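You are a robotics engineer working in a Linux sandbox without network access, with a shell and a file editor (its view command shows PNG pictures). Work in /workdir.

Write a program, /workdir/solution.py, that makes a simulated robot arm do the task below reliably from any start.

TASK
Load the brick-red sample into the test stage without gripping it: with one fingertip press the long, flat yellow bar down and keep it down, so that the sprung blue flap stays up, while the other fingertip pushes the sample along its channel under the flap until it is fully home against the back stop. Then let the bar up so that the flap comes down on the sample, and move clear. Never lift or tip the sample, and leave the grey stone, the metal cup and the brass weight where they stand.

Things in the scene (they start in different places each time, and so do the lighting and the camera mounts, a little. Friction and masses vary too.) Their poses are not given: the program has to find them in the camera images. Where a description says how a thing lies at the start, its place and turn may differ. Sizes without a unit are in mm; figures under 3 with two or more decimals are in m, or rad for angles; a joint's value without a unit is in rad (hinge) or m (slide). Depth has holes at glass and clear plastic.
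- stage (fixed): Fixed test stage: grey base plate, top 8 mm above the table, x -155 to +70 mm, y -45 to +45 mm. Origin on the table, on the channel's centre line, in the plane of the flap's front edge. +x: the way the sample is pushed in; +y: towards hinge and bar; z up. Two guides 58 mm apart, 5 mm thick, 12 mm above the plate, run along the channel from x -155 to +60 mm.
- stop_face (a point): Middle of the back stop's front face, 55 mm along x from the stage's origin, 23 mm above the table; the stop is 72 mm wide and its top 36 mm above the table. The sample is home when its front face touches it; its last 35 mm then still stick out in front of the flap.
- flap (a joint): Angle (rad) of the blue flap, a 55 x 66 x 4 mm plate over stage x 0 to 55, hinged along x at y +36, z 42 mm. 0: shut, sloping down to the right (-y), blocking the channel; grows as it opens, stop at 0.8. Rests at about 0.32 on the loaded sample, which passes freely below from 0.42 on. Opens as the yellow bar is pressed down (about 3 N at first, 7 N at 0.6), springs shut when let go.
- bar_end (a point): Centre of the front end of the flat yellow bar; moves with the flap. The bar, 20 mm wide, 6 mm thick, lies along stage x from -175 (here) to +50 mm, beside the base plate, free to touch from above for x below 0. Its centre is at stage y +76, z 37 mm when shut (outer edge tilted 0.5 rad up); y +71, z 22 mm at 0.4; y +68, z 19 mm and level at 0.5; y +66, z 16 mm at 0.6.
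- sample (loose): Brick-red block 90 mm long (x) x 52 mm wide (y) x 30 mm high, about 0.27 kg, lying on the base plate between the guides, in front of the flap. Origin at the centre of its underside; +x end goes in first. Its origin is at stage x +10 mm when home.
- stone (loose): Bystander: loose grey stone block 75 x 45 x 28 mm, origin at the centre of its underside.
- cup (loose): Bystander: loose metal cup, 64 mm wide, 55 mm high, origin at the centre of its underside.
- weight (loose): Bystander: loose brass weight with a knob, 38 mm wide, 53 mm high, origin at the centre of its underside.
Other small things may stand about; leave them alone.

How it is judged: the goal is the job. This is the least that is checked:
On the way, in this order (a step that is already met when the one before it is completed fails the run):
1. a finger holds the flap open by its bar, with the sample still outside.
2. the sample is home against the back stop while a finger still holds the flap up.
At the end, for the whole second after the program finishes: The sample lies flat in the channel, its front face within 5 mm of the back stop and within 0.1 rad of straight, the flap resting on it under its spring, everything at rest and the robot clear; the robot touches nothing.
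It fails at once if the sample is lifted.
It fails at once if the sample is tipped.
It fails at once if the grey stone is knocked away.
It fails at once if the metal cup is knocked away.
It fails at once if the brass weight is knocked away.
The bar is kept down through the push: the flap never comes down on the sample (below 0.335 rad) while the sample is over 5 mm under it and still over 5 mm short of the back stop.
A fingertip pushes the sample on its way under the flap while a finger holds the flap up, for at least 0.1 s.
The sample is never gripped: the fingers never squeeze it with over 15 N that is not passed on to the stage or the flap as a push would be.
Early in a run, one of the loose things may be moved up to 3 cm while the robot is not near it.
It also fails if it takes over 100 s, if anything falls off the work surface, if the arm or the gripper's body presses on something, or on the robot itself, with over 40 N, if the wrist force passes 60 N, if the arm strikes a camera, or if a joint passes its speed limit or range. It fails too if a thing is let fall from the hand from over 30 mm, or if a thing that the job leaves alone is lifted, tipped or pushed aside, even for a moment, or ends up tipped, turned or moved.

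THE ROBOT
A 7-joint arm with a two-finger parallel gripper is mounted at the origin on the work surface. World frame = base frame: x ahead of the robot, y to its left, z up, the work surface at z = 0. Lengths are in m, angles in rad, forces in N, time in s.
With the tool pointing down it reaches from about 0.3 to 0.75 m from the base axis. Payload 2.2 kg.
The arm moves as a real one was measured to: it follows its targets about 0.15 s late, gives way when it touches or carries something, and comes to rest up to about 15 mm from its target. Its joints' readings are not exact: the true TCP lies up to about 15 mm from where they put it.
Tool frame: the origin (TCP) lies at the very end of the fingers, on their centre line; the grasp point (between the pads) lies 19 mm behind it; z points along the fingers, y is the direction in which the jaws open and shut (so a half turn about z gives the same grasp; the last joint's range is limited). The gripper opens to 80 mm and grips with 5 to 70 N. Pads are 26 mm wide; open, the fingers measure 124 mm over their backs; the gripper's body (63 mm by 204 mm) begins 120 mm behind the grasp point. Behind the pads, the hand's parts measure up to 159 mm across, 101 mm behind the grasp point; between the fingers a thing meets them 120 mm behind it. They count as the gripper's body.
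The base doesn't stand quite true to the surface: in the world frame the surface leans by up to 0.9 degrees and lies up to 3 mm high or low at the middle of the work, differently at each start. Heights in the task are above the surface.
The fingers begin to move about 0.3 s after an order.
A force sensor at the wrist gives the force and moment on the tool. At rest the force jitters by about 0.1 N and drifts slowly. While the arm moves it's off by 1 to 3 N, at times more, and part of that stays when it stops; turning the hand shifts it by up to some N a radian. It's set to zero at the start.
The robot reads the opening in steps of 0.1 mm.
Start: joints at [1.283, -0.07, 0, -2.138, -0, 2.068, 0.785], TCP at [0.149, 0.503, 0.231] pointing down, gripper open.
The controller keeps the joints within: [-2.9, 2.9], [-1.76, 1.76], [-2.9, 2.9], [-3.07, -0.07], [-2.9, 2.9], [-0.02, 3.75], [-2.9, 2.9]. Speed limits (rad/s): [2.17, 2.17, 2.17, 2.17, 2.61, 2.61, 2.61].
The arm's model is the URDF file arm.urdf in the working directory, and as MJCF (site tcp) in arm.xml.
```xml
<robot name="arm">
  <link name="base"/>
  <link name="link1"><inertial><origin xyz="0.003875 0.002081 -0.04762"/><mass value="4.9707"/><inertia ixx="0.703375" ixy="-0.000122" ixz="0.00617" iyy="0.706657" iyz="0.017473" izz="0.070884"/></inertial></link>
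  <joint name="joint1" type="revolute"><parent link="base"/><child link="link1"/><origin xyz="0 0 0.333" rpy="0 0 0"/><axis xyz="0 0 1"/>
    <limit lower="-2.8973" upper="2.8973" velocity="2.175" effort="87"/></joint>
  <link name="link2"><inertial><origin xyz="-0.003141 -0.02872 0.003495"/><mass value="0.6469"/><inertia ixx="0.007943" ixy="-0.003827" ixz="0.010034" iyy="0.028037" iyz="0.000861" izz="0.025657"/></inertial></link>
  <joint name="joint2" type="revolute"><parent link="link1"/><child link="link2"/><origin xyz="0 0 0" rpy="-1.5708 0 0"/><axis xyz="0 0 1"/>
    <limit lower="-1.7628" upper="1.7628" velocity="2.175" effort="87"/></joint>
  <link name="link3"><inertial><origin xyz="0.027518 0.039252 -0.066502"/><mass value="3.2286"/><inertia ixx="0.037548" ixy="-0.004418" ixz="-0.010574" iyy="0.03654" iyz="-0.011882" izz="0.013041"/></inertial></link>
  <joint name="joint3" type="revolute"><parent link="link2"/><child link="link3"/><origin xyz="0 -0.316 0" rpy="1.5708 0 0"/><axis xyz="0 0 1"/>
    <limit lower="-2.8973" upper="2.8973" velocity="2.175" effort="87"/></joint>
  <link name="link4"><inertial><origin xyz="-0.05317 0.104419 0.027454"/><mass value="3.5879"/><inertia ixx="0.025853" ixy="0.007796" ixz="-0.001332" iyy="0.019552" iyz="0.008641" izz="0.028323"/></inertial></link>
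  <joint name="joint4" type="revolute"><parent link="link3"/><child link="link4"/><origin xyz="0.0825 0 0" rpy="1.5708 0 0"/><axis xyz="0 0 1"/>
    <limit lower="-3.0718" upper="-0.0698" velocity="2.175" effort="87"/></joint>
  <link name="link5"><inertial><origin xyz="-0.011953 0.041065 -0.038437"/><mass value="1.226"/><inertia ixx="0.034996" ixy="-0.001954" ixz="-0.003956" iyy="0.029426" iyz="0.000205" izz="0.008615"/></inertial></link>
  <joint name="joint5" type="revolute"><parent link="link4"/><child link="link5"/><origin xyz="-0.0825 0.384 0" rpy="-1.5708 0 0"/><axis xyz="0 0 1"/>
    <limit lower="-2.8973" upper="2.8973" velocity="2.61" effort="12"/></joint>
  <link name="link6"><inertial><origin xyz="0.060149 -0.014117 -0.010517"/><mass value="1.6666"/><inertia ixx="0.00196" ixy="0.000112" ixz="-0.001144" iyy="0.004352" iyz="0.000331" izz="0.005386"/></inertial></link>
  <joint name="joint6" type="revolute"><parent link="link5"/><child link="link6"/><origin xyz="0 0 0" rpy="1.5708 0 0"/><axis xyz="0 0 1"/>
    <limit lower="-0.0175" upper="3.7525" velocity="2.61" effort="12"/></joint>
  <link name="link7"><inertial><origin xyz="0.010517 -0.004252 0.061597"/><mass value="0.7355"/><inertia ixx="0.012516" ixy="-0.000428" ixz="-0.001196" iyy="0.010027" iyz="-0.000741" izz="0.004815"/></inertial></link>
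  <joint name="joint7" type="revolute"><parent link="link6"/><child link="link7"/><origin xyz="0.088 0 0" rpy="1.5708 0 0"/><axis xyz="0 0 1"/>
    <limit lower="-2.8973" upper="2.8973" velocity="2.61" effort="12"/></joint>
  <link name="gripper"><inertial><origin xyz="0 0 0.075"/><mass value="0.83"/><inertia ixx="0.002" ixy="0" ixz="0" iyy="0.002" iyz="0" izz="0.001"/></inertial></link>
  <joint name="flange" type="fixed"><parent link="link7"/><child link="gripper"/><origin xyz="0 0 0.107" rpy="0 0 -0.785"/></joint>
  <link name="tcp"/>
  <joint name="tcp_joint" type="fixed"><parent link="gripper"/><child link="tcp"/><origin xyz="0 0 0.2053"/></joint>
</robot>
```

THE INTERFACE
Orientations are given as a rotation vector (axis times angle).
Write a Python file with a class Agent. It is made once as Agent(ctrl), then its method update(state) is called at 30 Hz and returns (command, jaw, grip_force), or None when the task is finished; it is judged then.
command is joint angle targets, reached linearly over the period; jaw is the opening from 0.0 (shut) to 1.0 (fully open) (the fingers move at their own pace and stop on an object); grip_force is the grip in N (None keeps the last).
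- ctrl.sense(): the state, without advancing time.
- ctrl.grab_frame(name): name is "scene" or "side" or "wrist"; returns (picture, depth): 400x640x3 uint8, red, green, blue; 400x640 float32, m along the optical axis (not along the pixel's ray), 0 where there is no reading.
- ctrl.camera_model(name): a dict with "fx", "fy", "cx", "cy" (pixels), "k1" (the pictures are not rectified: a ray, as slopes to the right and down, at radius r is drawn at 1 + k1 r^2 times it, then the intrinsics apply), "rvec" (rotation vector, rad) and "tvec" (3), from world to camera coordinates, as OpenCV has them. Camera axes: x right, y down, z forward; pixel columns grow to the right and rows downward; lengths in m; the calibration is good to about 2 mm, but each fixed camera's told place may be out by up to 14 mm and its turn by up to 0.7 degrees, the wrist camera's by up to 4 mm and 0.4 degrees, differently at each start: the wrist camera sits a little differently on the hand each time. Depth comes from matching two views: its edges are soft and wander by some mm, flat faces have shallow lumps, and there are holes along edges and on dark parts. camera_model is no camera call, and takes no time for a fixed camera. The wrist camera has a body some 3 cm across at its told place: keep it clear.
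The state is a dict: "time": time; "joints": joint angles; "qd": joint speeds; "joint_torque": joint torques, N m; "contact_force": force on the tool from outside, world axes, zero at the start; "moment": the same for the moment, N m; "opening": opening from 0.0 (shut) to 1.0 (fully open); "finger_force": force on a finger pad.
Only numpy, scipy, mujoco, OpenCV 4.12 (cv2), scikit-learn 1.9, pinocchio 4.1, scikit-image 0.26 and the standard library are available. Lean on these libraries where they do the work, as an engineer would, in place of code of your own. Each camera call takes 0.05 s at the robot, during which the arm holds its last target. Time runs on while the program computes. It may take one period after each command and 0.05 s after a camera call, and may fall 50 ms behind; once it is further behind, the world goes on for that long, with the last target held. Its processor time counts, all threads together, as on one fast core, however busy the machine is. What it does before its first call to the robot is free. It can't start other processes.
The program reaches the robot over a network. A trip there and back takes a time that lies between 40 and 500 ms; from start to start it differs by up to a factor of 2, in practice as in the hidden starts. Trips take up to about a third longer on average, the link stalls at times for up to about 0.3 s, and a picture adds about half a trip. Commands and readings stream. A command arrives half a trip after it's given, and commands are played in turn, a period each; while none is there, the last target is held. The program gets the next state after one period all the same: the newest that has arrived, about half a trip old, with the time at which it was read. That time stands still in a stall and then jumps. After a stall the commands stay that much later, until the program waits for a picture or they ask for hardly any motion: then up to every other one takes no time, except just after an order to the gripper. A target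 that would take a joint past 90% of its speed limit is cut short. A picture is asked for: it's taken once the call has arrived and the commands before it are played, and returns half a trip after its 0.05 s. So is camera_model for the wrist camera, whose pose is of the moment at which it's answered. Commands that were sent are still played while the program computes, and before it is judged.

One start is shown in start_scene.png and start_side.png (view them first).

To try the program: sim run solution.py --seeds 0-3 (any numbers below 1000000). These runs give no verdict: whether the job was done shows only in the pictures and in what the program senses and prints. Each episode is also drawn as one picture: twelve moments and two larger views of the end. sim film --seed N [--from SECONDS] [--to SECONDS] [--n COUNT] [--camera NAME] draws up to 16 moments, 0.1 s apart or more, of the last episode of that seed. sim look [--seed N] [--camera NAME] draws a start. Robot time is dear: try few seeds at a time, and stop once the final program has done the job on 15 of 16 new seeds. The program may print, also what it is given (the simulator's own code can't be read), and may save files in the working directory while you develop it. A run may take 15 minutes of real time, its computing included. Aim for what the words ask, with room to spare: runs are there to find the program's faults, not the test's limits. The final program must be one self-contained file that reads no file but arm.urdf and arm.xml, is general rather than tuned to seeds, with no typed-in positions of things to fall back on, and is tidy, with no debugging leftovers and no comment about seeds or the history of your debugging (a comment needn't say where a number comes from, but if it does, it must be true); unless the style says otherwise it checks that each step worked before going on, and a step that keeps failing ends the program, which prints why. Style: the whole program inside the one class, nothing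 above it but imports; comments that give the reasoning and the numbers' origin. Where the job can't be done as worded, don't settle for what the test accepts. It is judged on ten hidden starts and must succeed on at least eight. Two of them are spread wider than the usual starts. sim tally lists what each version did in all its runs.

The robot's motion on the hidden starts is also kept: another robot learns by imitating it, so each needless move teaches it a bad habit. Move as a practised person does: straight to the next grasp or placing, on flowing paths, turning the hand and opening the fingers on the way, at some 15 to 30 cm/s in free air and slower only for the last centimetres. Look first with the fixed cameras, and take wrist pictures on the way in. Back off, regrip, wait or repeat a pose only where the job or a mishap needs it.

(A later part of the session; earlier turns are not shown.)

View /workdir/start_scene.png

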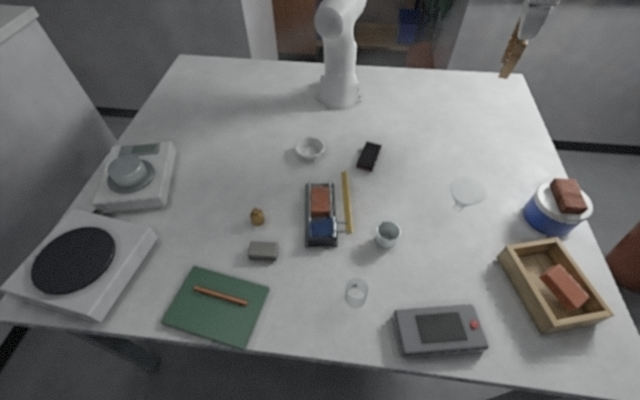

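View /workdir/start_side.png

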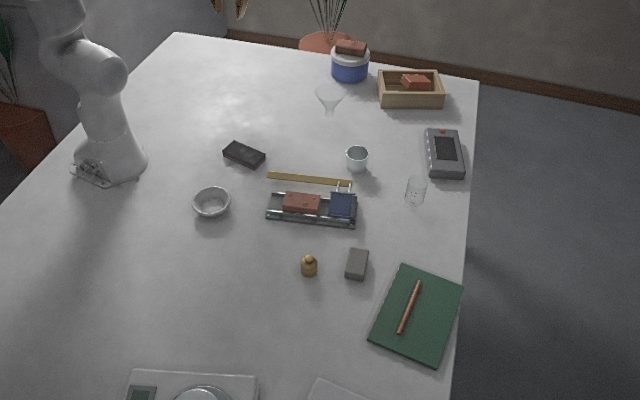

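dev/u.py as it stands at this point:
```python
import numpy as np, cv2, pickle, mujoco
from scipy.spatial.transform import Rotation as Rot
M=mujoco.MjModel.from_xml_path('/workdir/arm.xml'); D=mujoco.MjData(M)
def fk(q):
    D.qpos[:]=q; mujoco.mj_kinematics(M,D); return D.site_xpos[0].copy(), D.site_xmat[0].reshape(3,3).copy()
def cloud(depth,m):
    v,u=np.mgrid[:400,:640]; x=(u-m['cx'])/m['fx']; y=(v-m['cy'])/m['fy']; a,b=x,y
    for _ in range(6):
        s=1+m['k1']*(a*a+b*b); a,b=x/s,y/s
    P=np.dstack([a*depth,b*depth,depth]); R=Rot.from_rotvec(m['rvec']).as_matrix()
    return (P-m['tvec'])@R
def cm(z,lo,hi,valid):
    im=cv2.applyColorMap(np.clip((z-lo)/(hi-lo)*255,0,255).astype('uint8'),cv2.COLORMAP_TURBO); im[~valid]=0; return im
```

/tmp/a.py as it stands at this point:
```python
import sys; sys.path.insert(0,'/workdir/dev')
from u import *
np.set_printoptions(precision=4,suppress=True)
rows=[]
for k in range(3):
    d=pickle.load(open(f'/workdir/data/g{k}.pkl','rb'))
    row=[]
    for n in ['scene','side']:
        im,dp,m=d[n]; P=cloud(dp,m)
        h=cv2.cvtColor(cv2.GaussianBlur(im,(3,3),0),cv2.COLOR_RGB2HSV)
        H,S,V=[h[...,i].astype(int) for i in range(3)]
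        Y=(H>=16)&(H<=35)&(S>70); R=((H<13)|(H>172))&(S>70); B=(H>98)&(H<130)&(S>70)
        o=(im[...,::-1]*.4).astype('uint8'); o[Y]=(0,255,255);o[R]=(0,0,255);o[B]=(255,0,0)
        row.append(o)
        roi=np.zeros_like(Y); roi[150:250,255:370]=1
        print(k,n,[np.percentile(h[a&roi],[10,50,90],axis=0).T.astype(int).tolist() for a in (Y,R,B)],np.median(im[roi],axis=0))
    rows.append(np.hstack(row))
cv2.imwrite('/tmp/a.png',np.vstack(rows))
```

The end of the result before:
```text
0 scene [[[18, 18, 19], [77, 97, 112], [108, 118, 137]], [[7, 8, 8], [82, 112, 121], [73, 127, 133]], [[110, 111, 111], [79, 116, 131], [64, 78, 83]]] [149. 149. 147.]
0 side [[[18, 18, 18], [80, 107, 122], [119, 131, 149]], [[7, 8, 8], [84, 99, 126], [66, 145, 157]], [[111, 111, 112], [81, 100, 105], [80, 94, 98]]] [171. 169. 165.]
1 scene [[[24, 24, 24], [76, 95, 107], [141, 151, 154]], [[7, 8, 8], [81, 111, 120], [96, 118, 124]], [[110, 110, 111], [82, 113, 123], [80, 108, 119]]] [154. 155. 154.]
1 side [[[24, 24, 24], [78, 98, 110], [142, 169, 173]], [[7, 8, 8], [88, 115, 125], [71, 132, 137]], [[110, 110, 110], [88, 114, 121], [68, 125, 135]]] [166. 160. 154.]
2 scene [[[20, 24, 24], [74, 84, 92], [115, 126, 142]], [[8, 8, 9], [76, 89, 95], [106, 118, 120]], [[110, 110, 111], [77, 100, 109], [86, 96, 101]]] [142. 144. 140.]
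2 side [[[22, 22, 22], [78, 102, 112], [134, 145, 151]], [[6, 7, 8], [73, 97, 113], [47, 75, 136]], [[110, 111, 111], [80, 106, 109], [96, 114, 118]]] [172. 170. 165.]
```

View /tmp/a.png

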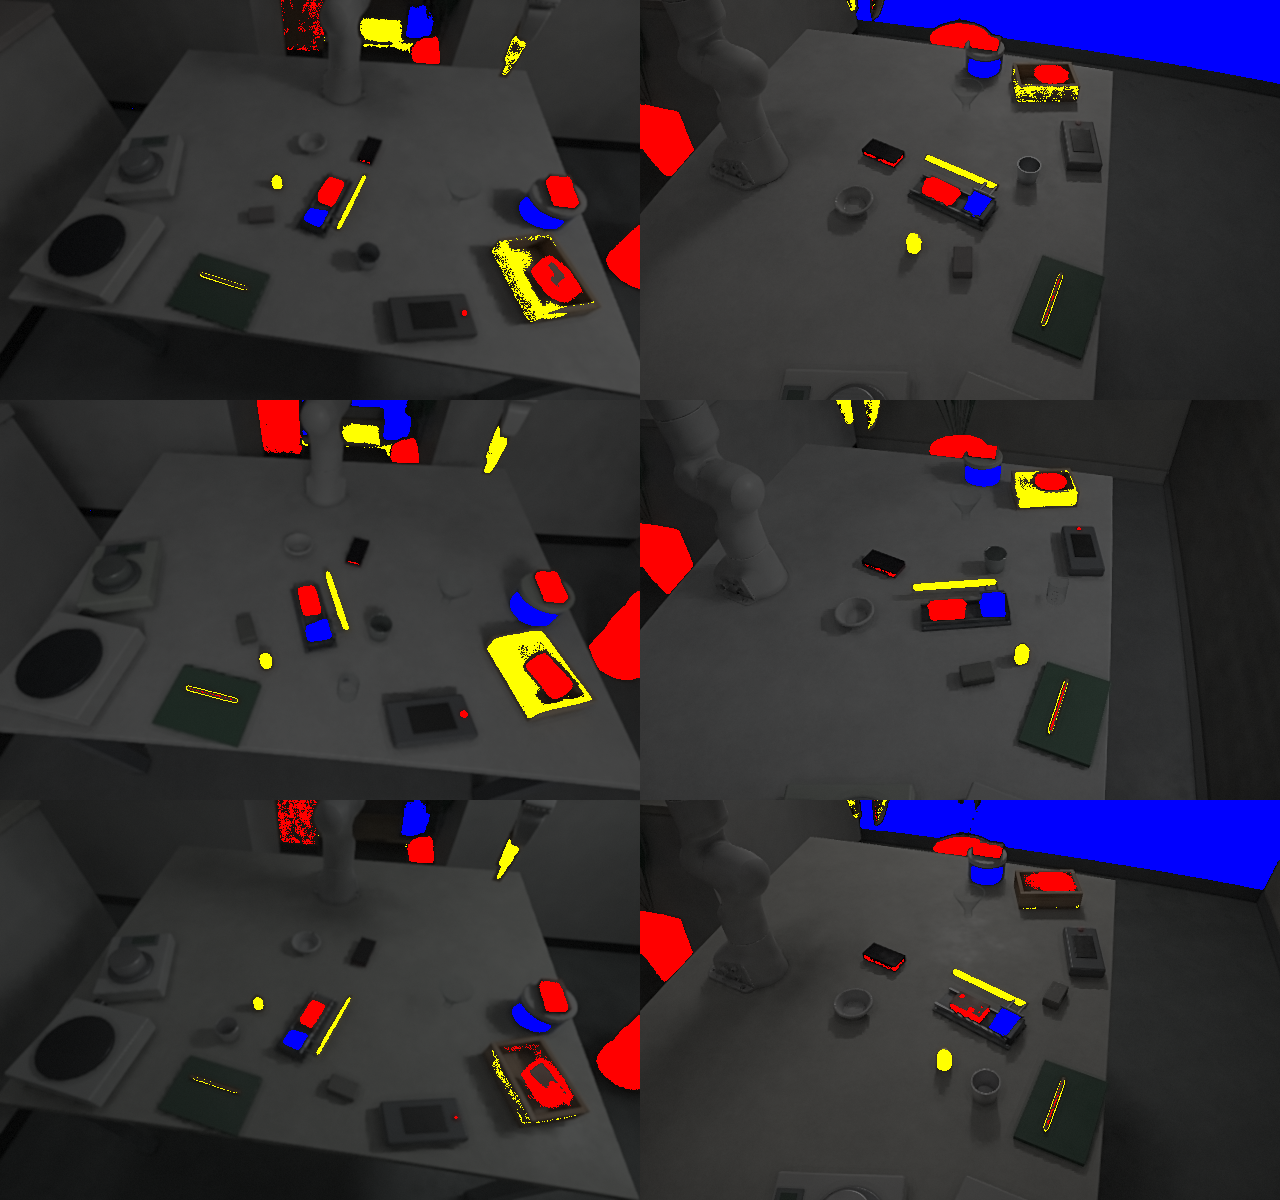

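```bash
cd /workdir; cat > dev/ident.py <<'E'
import numpy as np, pickle, glob, cv2, mujoco
from scipy.spatial.transform import Rotation as Rot
class Agent:
    def __init__(s, ctrl):
        s.c=ctrl; s.m=mujoco.MjModel.from_xml_path('arm.xml'); s.d=mujoco.MjData(s.m); s.g=s.job(); s.log=[]; s.pics=[]
    def fk(s,q):
        s.d.qpos[:]=q; mujoco.mj_kinematics(s.m,s.d); mujoco.mj_comPos(s.m,s.d); J=np.zeros((6,7)); mujoco.mj_jacSite(s.m,s.d,J[:3],J[3:],0)
        return s.d.site_xpos[0].copy(), s.d.site_xmat[0].reshape(3,3).copy(),J
    def ik(s,p,R,q):
        q=q.copy()
        for _ in range(4):
            a,b,J=s.fk(q); e=np.r_[p-a,Rot.from_matrix(R@b.T).as_rotvec()]
            k=[0,1,3,4,5,6]; q[k]+=np.linalg.solve(J[:,k],e)
        return q
    def update(s,st):
        s.st=st
        q=next(s.g,None)
        if q is None:
            k=len(glob.glob('/workdir/data/i*.pkl')); pickle.dump((s.log,s.pics),open(f'/workdir/data/i{k}.pkl','wb')); return None
        s.log.append((st,q.copy())); return q,1.0,20
    def pic(s,n):
        im,dp=s.c.grab_frame(n); st=s.c.sense(); m=s.c.camera_model(n); s.pics.append((n,im,dp,m,st,len(s.log))); return im,dp,m
    def go(s,p,R,T,hold=0):
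        p0,R0,_=s.fk(s.q); w=Rot.from_matrix(R@R0.T).as_rotvec(); n=int(T*30)
        for i in range(1,n+1):
            t=i/n; u=t**3*(10-15*t+6*t*t); s.q=s.ik(p0+u*(p-p0),Rot.from_rotvec(u*w).as_matrix()@R0,s.q); yield s.q
        for i in range(int(hold*30)): yield s.q
    def job(s):
        s.q=s.st['joints'].copy()
        im,dp,m=s.pic('side'); h=cv2.cvtColor(cv2.GaussianBlur(im,(3,3),0),cv2.COLOR_RGB2HSV)
        Y=(h[...,0]>14)&(h[...,0]<36)&(h[...,1]>60); Y[:120]=0; Y[280:]=0
        n,l,stt,_=cv2.connectedComponentsWithStats(Y.astype('uint8')); k=1+np.argmax(stt[1:,2]); v,u=np.nonzero(l==k)
        K=np.array([[m['fx'],0,m['cx']],[0,m['fy'],m['cy']],[0,0,1]]); r=cv2.undistortPoints(np.c_[u,v].astype(float)[:,None],K,np.array([m['k1'],0,0,0]))[:,0]
        Rc=Rot.from_rotvec(m['rvec']).as_matrix(); r=np.c_[r,np.ones(len(r))]@Rc; o=-Rc.T@m['tvec']; P=o+r*((.04-o[2])/r[:,2:])
        c=P.mean(0); x=np.linalg.svd(P-c,full_matrices=False)[2][0]; x*=np.sign(x[0]); y=np.cross([0,0,1],x)
        O=c+.0625*x-.076*y; O[2]=0; S=np.c_[x,y,[0,0,1]]; R=S@np.diag([1,-1,-1]); print(O,np.arctan2(x[1],x[0]))
        W=lambda *a:O+S@np.array(a)
        yield from s.go(W(-.12,.04,.21),R,2.6)
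        yield from s.go(W(-.12,.04,.12),R,1,.7)
        s.pic('wrist')
        yield from s.go(W(-.14,.035,.085),R,1,1)
        s.pic('wrist')
        yield from s.go(W(-.04,.035,.085),R,2,1)
        yield from s.go(W(-.04,.035,.095),R,.5,1)
        yield from s.go(W(-.04,.045,.095),R,.5,1)
        s.pic('wrist')
E
sim run dev/ident.py --seeds 3-4
cat > /tmp/a.py <<'E'
import sys; sys.path.insert(0,'/workdir/dev')
from u import *
np.set_printoptions(precision=4,suppress=True,linewidth=200)
rows=[]
for k in range(2):
    log,pics=pickle.load(open(f'/workdir/data/i{k}.pkl','rb'))
    rows.append(np.hstack([p[1][...,::-1] for p in pics[1:]]))
    rows.append(np.hstack([cm(cloud(p[2],p[3])[...,2],-.02,.06,p[2]>0) for p in pics[1:]]))
    for i in range(0,len(log),8):
        st,q=log[i]; print(i,round(st['time'],3),fk(q)[0],(fk(st['joints'])[0]-fk(q)[0])*1000,(st['joints']-q),st['contact_force'].round(1))
cv2.imwrite('/tmp/a.png',np.vstack(rows))
E
python /tmp/a.py; python -c "import matplotlib"
```

View /tmp/a.png

```text
seed 3: ran (16.76 s)
  peaks (forces smoothed over 0.04 s; joint_speed as a share of its limit): {'wrist_N': 1.09, 'joint_speed': 0.57}
  printed:
    [ 0.64500904 -0.10313261  0.        ] 0.07247813740419072
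seed 4: ran (18.36 s)
  peaks (forces smoothed over 0.04 s; joint_speed as a share of its limit): {'wrist_N': 1.71, 'joint_speed': 0.42}
  printed:
    [ 0.64192159 -0.00184957  0.        ] -0.2980045614290955
seed 3 drawn, picture: /workdir/pics/film_5_3.png
seed 4 drawn, picture: /workdir/pics/film_5_4.png
2 run
0 0.0 [0.1488 0.5026 0.2306] [-0.0077  0.0119  0.0004] [ 0.  0.  0.  0.  0. -0. -0.] [0. 0. 0.]
8 0.625 [0.1536 0.4952 0.2303] [-4.7912  7.3686  0.2644] [ 0.0129  0.0165  0.      0.0197  0.     -0.0032 -0.0026] [-0.1  0.   0.1]
16 0.9 [0.1759 0.4609 0.2291] [-27.214   41.4781   1.2081] [ 0.0768  0.0903  0.      0.1045  0.     -0.0149 -0.0111] [ 0.   0.2 -0.1]
24 1.158 [0.2202 0.3927 0.2266] [-67.0306 105.0819   0.764 ] [ 0.2147  0.2177 -0.0023  0.2354  0.0001 -0.025  -0.0083] [-0.2  1.1 -0.5]
32 1.433 [0.2826 0.2969 0.2232] [-101.8631  167.4509    1.1445] [ 0.4003  0.2895 -0.0113  0.2933  0.0003 -0.0238  0.0392] [0.5 1.3 0.8]
40 1.692 [0.3535 0.1878 0.2193] [-127.3749  208.2402    4.2179] [ 0.5845  0.1978 -0.023   0.2002  0.0003 -0.0305  0.1299] [2.2 1.6 1.8]
48 1.933 [0.4216 0.0832 0.2156] [-139.8058  223.7436    5.7421] [ 0.6641 -0.0216 -0.0358  0.0024 -0.0014 -0.0528  0.1621] [ 2.  -4.2 -0.4]
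56 2.233 [ 0.4758 -0.0002  0.2126] [-125.318   188.0102    6.6692] [ 0.5266 -0.2304 -0.0397 -0.1948 -0.0048 -0.0603  0.0898] [ 1.8 -1.4  0.3]
64 2.483 [ 0.5092 -0.0515  0.2107] [-101.5093  137.2032    8.0844] [ 0.3436 -0.3024 -0.0402 -0.2849 -0.0049 -0.0145  0.006 ] [-0.6 -2.  -0.4]
72 2.767 [ 0.5215 -0.0706  0.21  ] [-56.6422  67.9664   5.3475] [ 0.1664 -0.1962 -0.0387 -0.203  -0.0049  0.0168 -0.0217] [ 0.9 -2.1 -0.7]
80 3.033 [ 0.5224 -0.0719  0.2092] [-20.5838  17.9867   1.0265] [ 0.0616 -0.0721 -0.0308 -0.0819 -0.005   0.0157 -0.0222] [ 0.1 -2.1 -1. ]
88 3.3 [ 0.5224 -0.0719  0.1865] [-4.0284 -0.4101 22.1506] [ 0.0229 -0.0433 -0.0231  0.0069 -0.005  -0.0414 -0.0188] [ 0.6 -1.4 -0.4]
96 3.55 [ 0.5224 -0.0719  0.1435] [-1.9848 -0.1829 64.965 ] [ 0.0198 -0.0959 -0.0189  0.062  -0.005  -0.1486 -0.0124] [-0.3 -0.4  0.2]
104 3.808 [ 0.5224 -0.0719  0.1208] [-6.8643  0.2976 69.4442] [ 0.0193 -0.1061 -0.0186  0.0691 -0.005  -0.1906 -0.0118] [1.  0.1 0.8]
112 4.075 [ 0.5224 -0.0719  0.12  ] [-8.0247  0.256  23.5743] [ 0.019  -0.0404 -0.0186  0.0235 -0.005  -0.0899 -0.0118] [-0.3 -1.2 -0.8]
120 4.325 [ 0.5224 -0.0719  0.12  ] [-6.3621 -0.1097 -0.0001] [ 0.0189 -0.     -0.0186  0.0061 -0.005  -0.0302 -0.0116] [ 0.2 -1.  -1.4]
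128 4.617 [ 0.5224 -0.0719  0.12  ] [-5.0256 -0.2969 -0.4664] [ 0.0189  0.0016 -0.0186  0.0058 -0.005  -0.0244 -0.0115] [-0.3 -0.9  0. ]
136 5.742 [ 0.52   -0.0727  0.1157] [-2.6063  0.4835  3.8064] [ 0.021   0.0004 -0.0186  0.017  -0.005  -0.0367 -0.0093] [-0.2 -0.7 -0.1]
144 5.992 [ 0.5114 -0.0755  0.1003] [ 6.0196  3.3195 19.2216] [ 0.0287 -0.0058 -0.0186  0.0563 -0.005  -0.0822 -0.0016] [-0.4 -0.7 -0.1]
152 6.3 [ 0.504 -0.078  0.087] [10.7691  4.9587 29.2209] [ 0.0334 -0.0132 -0.0186  0.079  -0.005  -0.1141  0.0053] [ 0.1 -0.6  0.4]
160 6.558 [ 0.5028 -0.0784  0.085 ] [ 2.5019  3.0008 17.3182] [ 0.0273 -0.0122 -0.0186  0.0447 -0.005  -0.081   0.0063] [-0.  -0.5  0. ]
168 6.808 [ 0.5028 -0.0784  0.085 ] [-4.645   0.8075  3.9389] [ 0.0209 -0.0049 -0.0186  0.0123 -0.005  -0.0407  0.0063] [ 0.1 -0.8 -0.6]
176 7.083 [ 0.5028 -0.0784  0.085 ] [-5.3902  0.3374  1.4594] [ 0.0197 -0.004  -0.0186  0.0047 -0.005  -0.0286  0.0063] [ 0.  -0.9 -0.2]
184 7.317 [ 0.5028 -0.0784  0.085 ] [-5.2488  0.3499  1.4959] [ 0.0197 -0.004  -0.0185  0.0047 -0.005  -0.0282  0.0063] [-0.1 -0.9 -0.3]
192 8.533 [ 0.5031 -0.0783  0.085 ] [-5.5122  0.3318  1.4963] [ 0.0196 -0.0047 -0.0185  0.0038 -0.005  -0.0279  0.0062] [-0.  -1.  -0.2]
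200 8.792 [ 0.5086 -0.0779  0.085 ] [-11.0226  -0.07     1.4963] [ 0.0172 -0.0183 -0.0185 -0.0149 -0.005  -0.0229  0.0038] [ 0.  -0.9 -0.3]
208 9.058 [ 0.5238 -0.0768  0.085 ] [-26.0549  -1.1465   1.5265] [ 0.0108 -0.0557 -0.0184 -0.0669 -0.005  -0.0079 -0.0026] [-0.1 -0.8 -0.4]
216 9.333 [ 0.5465 -0.0752  0.085 ] [-46.2481  -2.1656   2.302 ] [ 0.0018 -0.1105 -0.0165 -0.1443 -0.005   0.0198 -0.0115] [-0.8 -1.3 -0.3]
224 9.592 [ 0.5709 -0.0734  0.085 ] [-55.8466  -3.5755   3.9285] [-0.007  -0.1447 -0.0116 -0.1955 -0.005   0.0486 -0.0204] [-0.6 -1.2  0.6]
232 9.85 [ 0.5904 -0.072   0.085 ] [-52.5235  -4.8036   3.0522] [-0.0136 -0.1435 -0.0053 -0.2059 -0.005   0.0739 -0.0269] [ 0.2 -1.7  0.1]
240 10.15 [ 0.6007 -0.0713  0.085 ] [-32.1423  -4.3511   2.2015] [-0.0139 -0.1009  0.0009 -0.1533 -0.005   0.0785 -0.0237] [-0.1 -0.8 -0.6]
248 10.417 [ 0.6026 -0.0711  0.085 ] [-14.1175  -2.9951   1.6238] [-0.0078 -0.054   0.0012 -0.0847 -0.005   0.0553 -0.0176] [-0.5 -1.2 -1. ]
256 10.683 [ 0.6026 -0.0711  0.085 ] [-3.3943 -2.473   0.7879] [-0.0047 -0.0233  0.0012 -0.0394 -0.005   0.0373 -0.0144] [-0.  -1.  -0.6]
264 10.942 [ 0.6026 -0.0711  0.085 ] [-1.1256 -2.4871  0.481 ] [-0.0043 -0.0153  0.0012 -0.0274 -0.005   0.0308 -0.0137] [ 0.1 -0.9 -0.2]
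272 11.217 [ 0.6026 -0.0711  0.085 ] [-1.2158 -2.4775  0.5368] [-0.0043 -0.0153  0.0012 -0.027  -0.005   0.0299 -0.0137] [-0.  -0.8 -0.3]
280 11.458 [ 0.6026 -0.0711  0.0852] [-1.222  -2.4771  0.3427] [-0.0043 -0.015   0.0012 -0.0271 -0.005   0.0302 -0.0137] [ 0.  -0.9 -0.3]
288 11.725 [ 0.6026 -0.0711  0.0929] [-1.2232 -2.4774 -7.3675] [-0.0043 -0.0028  0.0012 -0.0312 -0.005   0.0465 -0.0137] [ 0.  -0.8 -0.1]
296 12.0 [ 0.6026 -0.0711  0.095 ] [-1.1746 -2.482  -9.3876] [-0.0043  0.0005  0.0012 -0.0322 -0.005   0.0508 -0.0137] [ 0.1 -0.7 -0.4]
304 12.275 [ 0.6026 -0.0711  0.095 ] [ 1.4801 -2.8254 -5.0752] [-0.0043  0.0005  0.0012 -0.0192 -0.005   0.0378 -0.0137] [-0.1 -0.8  0.3]
312 12.55 [ 0.6026 -0.0711  0.095 ] [ 2.1867 -2.922  -2.9787] [-0.0043  0.0005  0.0012 -0.0124 -0.005   0.0288 -0.0137] [-0.1 -0.9 -0.2]
320 12.808 [ 0.6026 -0.0711  0.095 ] [ 2.0692 -2.9076 -3.0146] [-0.0043  0.0005  0.0012 -0.0124 -0.005   0.0284 -0.0137] [ 0.  -0.8 -0.3]
328 13.067 [ 0.6024 -0.069   0.095 ] [ 2.2204 -4.9983 -3.0144] [-0.0077  0.0015  0.0012 -0.0108 -0.005   0.0278 -0.0171] [-0.  -0.6 -0.5]
336 13.342 [ 0.6019 -0.0613  0.095 ] [  2.7778 -12.6888  -3.0147] [-0.0202  0.0052  0.0012 -0.0052 -0.005   0.0259 -0.0296] [-0.  -0.8 -0.3]
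344 13.592 [ 0.6019 -0.0611  0.095 ] [  2.9043 -10.9673  -3.0507] [-0.0176  0.0053  0.0014 -0.0051 -0.005   0.0255 -0.027 ] [ 0.  -1.4 -1.4]
352 13.883 [ 0.6019 -0.0611  0.095 ] [ 3.6279 -1.5529 -3.1466] [-0.0032  0.0053  0.0024 -0.0051 -0.005   0.0244 -0.0129] [-0.  -0.6 -0.2]
360 14.133 [ 0.6019 -0.0611  0.095 ] [ 3.6231 -1.438  -3.1512] [-0.003   0.0053  0.0024 -0.0051 -0.005   0.0244 -0.0123] [-0.1 -0.9 -0.3]
368 14.4 [ 0.6019 -0.0611  0.095 ] [ 3.6212 -1.4403 -3.1509] [-0.003   0.0053  0.0024 -0.0051 -0.005   0.0244 -0.0123] [ 0.1 -0.9 -0.4]
0 0.0 [0.1488 0.5026 0.2306] [-0.0081  0.0089  0.0004] [ 0.  0.  0.  0.  0. -0. -0.] [0. 0. 0.]
8 0.833 [0.1538 0.4971 0.2303] [-5.0031  5.5276  0.2654] [ 0.0122  0.0111 -0.      0.0135  0.     -0.0024 -0.008 ] [-0.  -0.1 -0.1]
16 1.042 [0.1771 0.4713 0.2291] [-28.3408  31.3016   1.4941] [ 0.0717  0.0599  0.      0.0719  0.     -0.0121 -0.0432] [-0.   0.  -0.1]
24 1.358 [0.2234 0.4202 0.2266] [-74.4641  81.646    3.1691] [ 0.2005  0.1404 -0.0003  0.1632  0.0001 -0.0246 -0.1015] [ 0.   0.6 -0.1]
32 1.617 [0.2885 0.3483 0.2232] [-125.576   143.3597    2.7419] [ 0.3773  0.2041 -0.0057  0.2276  0.0001 -0.0346 -0.159 ] [-1.1 -0.6 -0.3]
40 1.817 [0.3626 0.2664 0.2193] [-176.6068  202.4362    5.4416] [ 0.5703  0.174  -0.0112  0.2015  0.0002 -0.0454 -0.1948] [ 0.7  1.6 -0.4]
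48 2.15 [0.4336 0.188  0.2156] [-196.4914  220.9948    7.7007] [ 0.6537  0.0161 -0.0186  0.0438  0.0001 -0.0552 -0.2037] [-2.1  3.5  0.5]
56 2.417 [0.4902 0.1254 0.2126] [-184.0096  202.8022    7.8799] [ 0.5989 -0.1496 -0.0325 -0.1299  0.0001 -0.0545 -0.2333] [-0.   0.5 -1.1]
64 2.7 [0.5251 0.0869 0.2107] [-144.9364  151.5019    8.1072] [ 0.4268 -0.2395 -0.0343 -0.235   0.     -0.0252 -0.2322] [ 1.2  0.3 -0.5]
72 2.942 [0.538  0.0726 0.21  ] [-101.695    94.9522    7.3092] [ 0.264  -0.2293 -0.0343 -0.2377  0.      0.007  -0.194 ] [0.6 4.8 0.9]
80 3.158 [0.539  0.0716 0.2092] [-58.2698  47.8047   4.8075] [ 0.1441 -0.1471 -0.0342 -0.1582  0.      0.0118 -0.1321] [1.1 1.  1.4]
88 3.483 [0.539  0.0716 0.1865] [-15.1675   6.5776  23.1456] [ 0.0442 -0.0683 -0.0284 -0.0211  0.     -0.0442 -0.0532] [ 1.5  2.7 -0.2]
96 3.717 [0.539  0.0716 0.1435] [-4.0372 -1.1211 65.2365] [ 0.0212 -0.0969 -0.0224  0.0578  0.     -0.149  -0.0243] [1.2 2.2 0.4]
104 3.95 [0.539  0.0716 0.1208] [-3.1512 -0.3771 87.6069] [ 0.0193 -0.1284 -0.0193  0.0811  0.     -0.204  -0.015 ] [0.1 2.5 0.3]
112 4.283 [0.539  0.0716 0.12  ] [-7.6454 -1.3343 57.9684] [ 0.0187 -0.0866 -0.0191  0.0584  0.     -0.1675 -0.0139] [ 1.3  2.2 -1.9]
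120 4.525 [0.539  0.0716 0.12  ] [-7.3616 -1.4893 24.2492] [ 0.0187 -0.0372 -0.0191  0.0281  0.     -0.0932 -0.0139] [ 0.9  2.6 -0.9]
128 4.825 [0.539  0.0716 0.12  ] [-7.4677 -1.6277  2.9529] [ 0.0187 -0.008  -0.0191  0.004   0.     -0.0363 -0.0139] [1.  2.1 0.3]
136 6.342 [0.5364 0.0718 0.1157] [-3.2917 -1.5717  3.6012] [ 0.0178 -0.0008 -0.0191  0.0149  0.     -0.0363 -0.0147] [ 0.7  2.4 -0. ]
144 6.65 [0.5274 0.0722 0.1003] [ 5.7748 -2.0511 19.0177] [ 0.0147 -0.004  -0.0191  0.0575  0.     -0.0821 -0.0178] [0.7 2.5 0.1]
152 6.917 [0.5196 0.0727 0.087 ] [13.5928 -2.4639 32.309 ] [ 0.0118 -0.0089 -0.0191  0.0924  0.     -0.122  -0.0206] [ 0.6  2.4 -0. ]
160 7.217 [0.5184 0.0727 0.085 ] [ 8.772  -2.5009 26.3689] [ 0.0114 -0.0097 -0.0176  0.0749  0.     -0.1093 -0.0195] [0.8 1.7 0.1]
168 7.483 [0.5184 0.0727 0.085 ] [-0.8316 -2.3159 10.6284] [ 0.0114 -0.006  -0.0149  0.0322  0.     -0.0643 -0.0166] [0.2 2.  0.3]
176 7.758 [0.5184 0.0727 0.085 ] [-5.9951 -2.153   1.2234] [ 0.0114 -0.0032 -0.0132  0.0058  0.     -0.0327 -0.0147] [ 0.8  2.1 -0.3]
184 8.008 [0.5184 0.0727 0.085 ] [-5.4468 -2.0651  1.1819] [ 0.0114 -0.0032 -0.0132  0.0051  0.     -0.0296 -0.0146] [ 0.8  2.5 -0.1]
192 9.625 [0.5186 0.0726 0.085 ] [-5.6817 -1.9834  1.1879] [ 0.0116 -0.0038 -0.0132  0.0043  0.     -0.0293 -0.0144] [ 0.8  2.4 -0. ]
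200 9.892 [0.5239 0.071  0.085 ] [-10.9605  -0.3619   1.1893] [ 0.016  -0.0164 -0.0132 -0.0134  0.     -0.0243 -0.0099] [ 0.8  2.4 -0.1]
208 10.142 [0.5384 0.0666 0.085 ] [-25.4881   4.0996   1.1884] [ 0.0278 -0.0513 -0.0132 -0.0629  0.     -0.0096  0.0018] [ 0.9  2.5 -0.2]
216 10.433 [0.5602 0.0599 0.085 ] [-46.7384  10.8585   1.3263] [ 0.0443 -0.1039 -0.0132 -0.1395  0.      0.016   0.0183] [ 0.4  2.4 -0.1]
224 10.675 [0.5836 0.0527 0.085 ] [-64.9417  16.2697   2.859 ] [ 0.056  -0.1564 -0.0132 -0.2155  0.      0.0466  0.0348] [-0.2  2.3  0.5]
232 10.9 [0.6023 0.0469 0.085 ] [-68.6613  17.8605   3.4557] [ 0.0571 -0.1748 -0.0132 -0.2482  0.      0.0715  0.047 ] [-0.3  2.3  0.1]
240 11.233 [0.6121 0.0439 0.085 ] [-46.6747  13.1246   2.5557] [ 0.0431 -0.1333 -0.0132 -0.1998  0.      0.0853  0.0453] [0.1 2.4 0.5]
248 11.5 [0.614  0.0434 0.085 ] [-24.8269   6.6328   1.7583] [ 0.0284 -0.0816 -0.0132 -0.1269  0.      0.0694  0.0316] [ 1.8  2.4 -0.7]
256 11.767 [0.614  0.0434 0.085 ] [-8.7871  1.9432  1.1738] [ 0.0184 -0.0389 -0.0132 -0.0629  0.      0.0457  0.0215] [ 1.   2.2 -0.4]
264 12.017 [0.614  0.0434 0.085 ] [-2.0881  0.2731  0.5018] [ 0.0149 -0.0188 -0.0132 -0.0329  0.      0.0329  0.0176] [0.7 2.  0.3]
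272 12.258 [0.614  0.0434 0.085 ] [-1.2842  0.2231  0.4357] [ 0.0147 -0.0155 -0.0132 -0.0275  0.      0.029   0.0173] [ 0.7  2.6 -0. ]
280 12.558 [0.614  0.0434 0.0852] [-1.3462  0.2189  0.2603] [ 0.0147 -0.0152 -0.0132 -0.0275  0.      0.029   0.0172] [ 0.7  2.4 -0.1]
288 12.825 [0.614  0.0434 0.0929] [-1.3476  0.2191 -7.4489] [ 0.0147 -0.0032 -0.0132 -0.0316  0.      0.0451  0.0172] [0.7 2.4 0. ]
296 13.05 [0.614  0.0434 0.095 ] [-1.3467  0.2182 -9.5465] [ 0.0147 -0.     -0.0132 -0.0328  0.      0.0495  0.0172] [0.6 2.4 0.1]
304 13.342 [0.614  0.0434 0.095 ] [-0.8957  0.2561 -8.827 ] [ 0.0147 -0.     -0.0132 -0.0306  0.      0.0474  0.0172] [-0.   2.7  0.3]
312 13.617 [0.614  0.0434 0.095 ] [ 2.0125  0.4895 -3.8332] [ 0.0147 -0.     -0.0132 -0.0157  0.      0.0322  0.0172] [ 0.4  2.8 -0.1]
320 13.875 [0.614  0.0434 0.095 ] [ 1.9887  0.4934 -3.0007] [ 0.0147 -0.     -0.0132 -0.0127  0.      0.0272  0.0172] [ 0.7  2.4 -0.2]
328 14.167 [0.6146 0.0454 0.095 ] [ 1.3183 -1.5184 -3.0175] [ 0.0116 -0.002  -0.0132 -0.0159  0.      0.0281  0.0141] [0.7 2.4 0. ]
336 14.408 [0.6168 0.0527 0.095 ] [-0.9462 -8.8873 -3.0169] [-0.     -0.0096 -0.0132 -0.0277  0.      0.0323  0.0025] [ 0.8  2.5 -0. ]
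344 14.675 [0.6169 0.0529 0.095 ] [-1.0021 -9.0701 -3.0163] [-0.0003 -0.0098 -0.0132 -0.0279  0.      0.0324  0.0022] [ 0.6  2.5 -0. ]
352 14.942 [0.6169 0.0529 0.095 ] [-0.5612 -6.1912 -2.3378] [-0.0003 -0.0098 -0.0089 -0.0262  0.      0.0316  0.0022] [ 0.3  2.2 -0.4]
360 15.233 [0.6169 0.0529 0.095 ] [ 0.0396 -1.0045 -0.9412] [-0.0003 -0.0098 -0.0012 -0.0223  0.      0.0285  0.0022] [0.7 1.9 0.1]
368 15.492 [0.6169 0.0529 0.095 ] [-0.0456 -1.0122 -0.9648] [-0.0003 -0.0098 -0.0012 -0.0223  0.      0.0282  0.0022] [0.6 2.2 0.1]
Traceback (most recent call last):
  File "<string>", line 1, in <module>
    import matplotlib
ModuleNotFoundError: No module named 'matplotlib'
```

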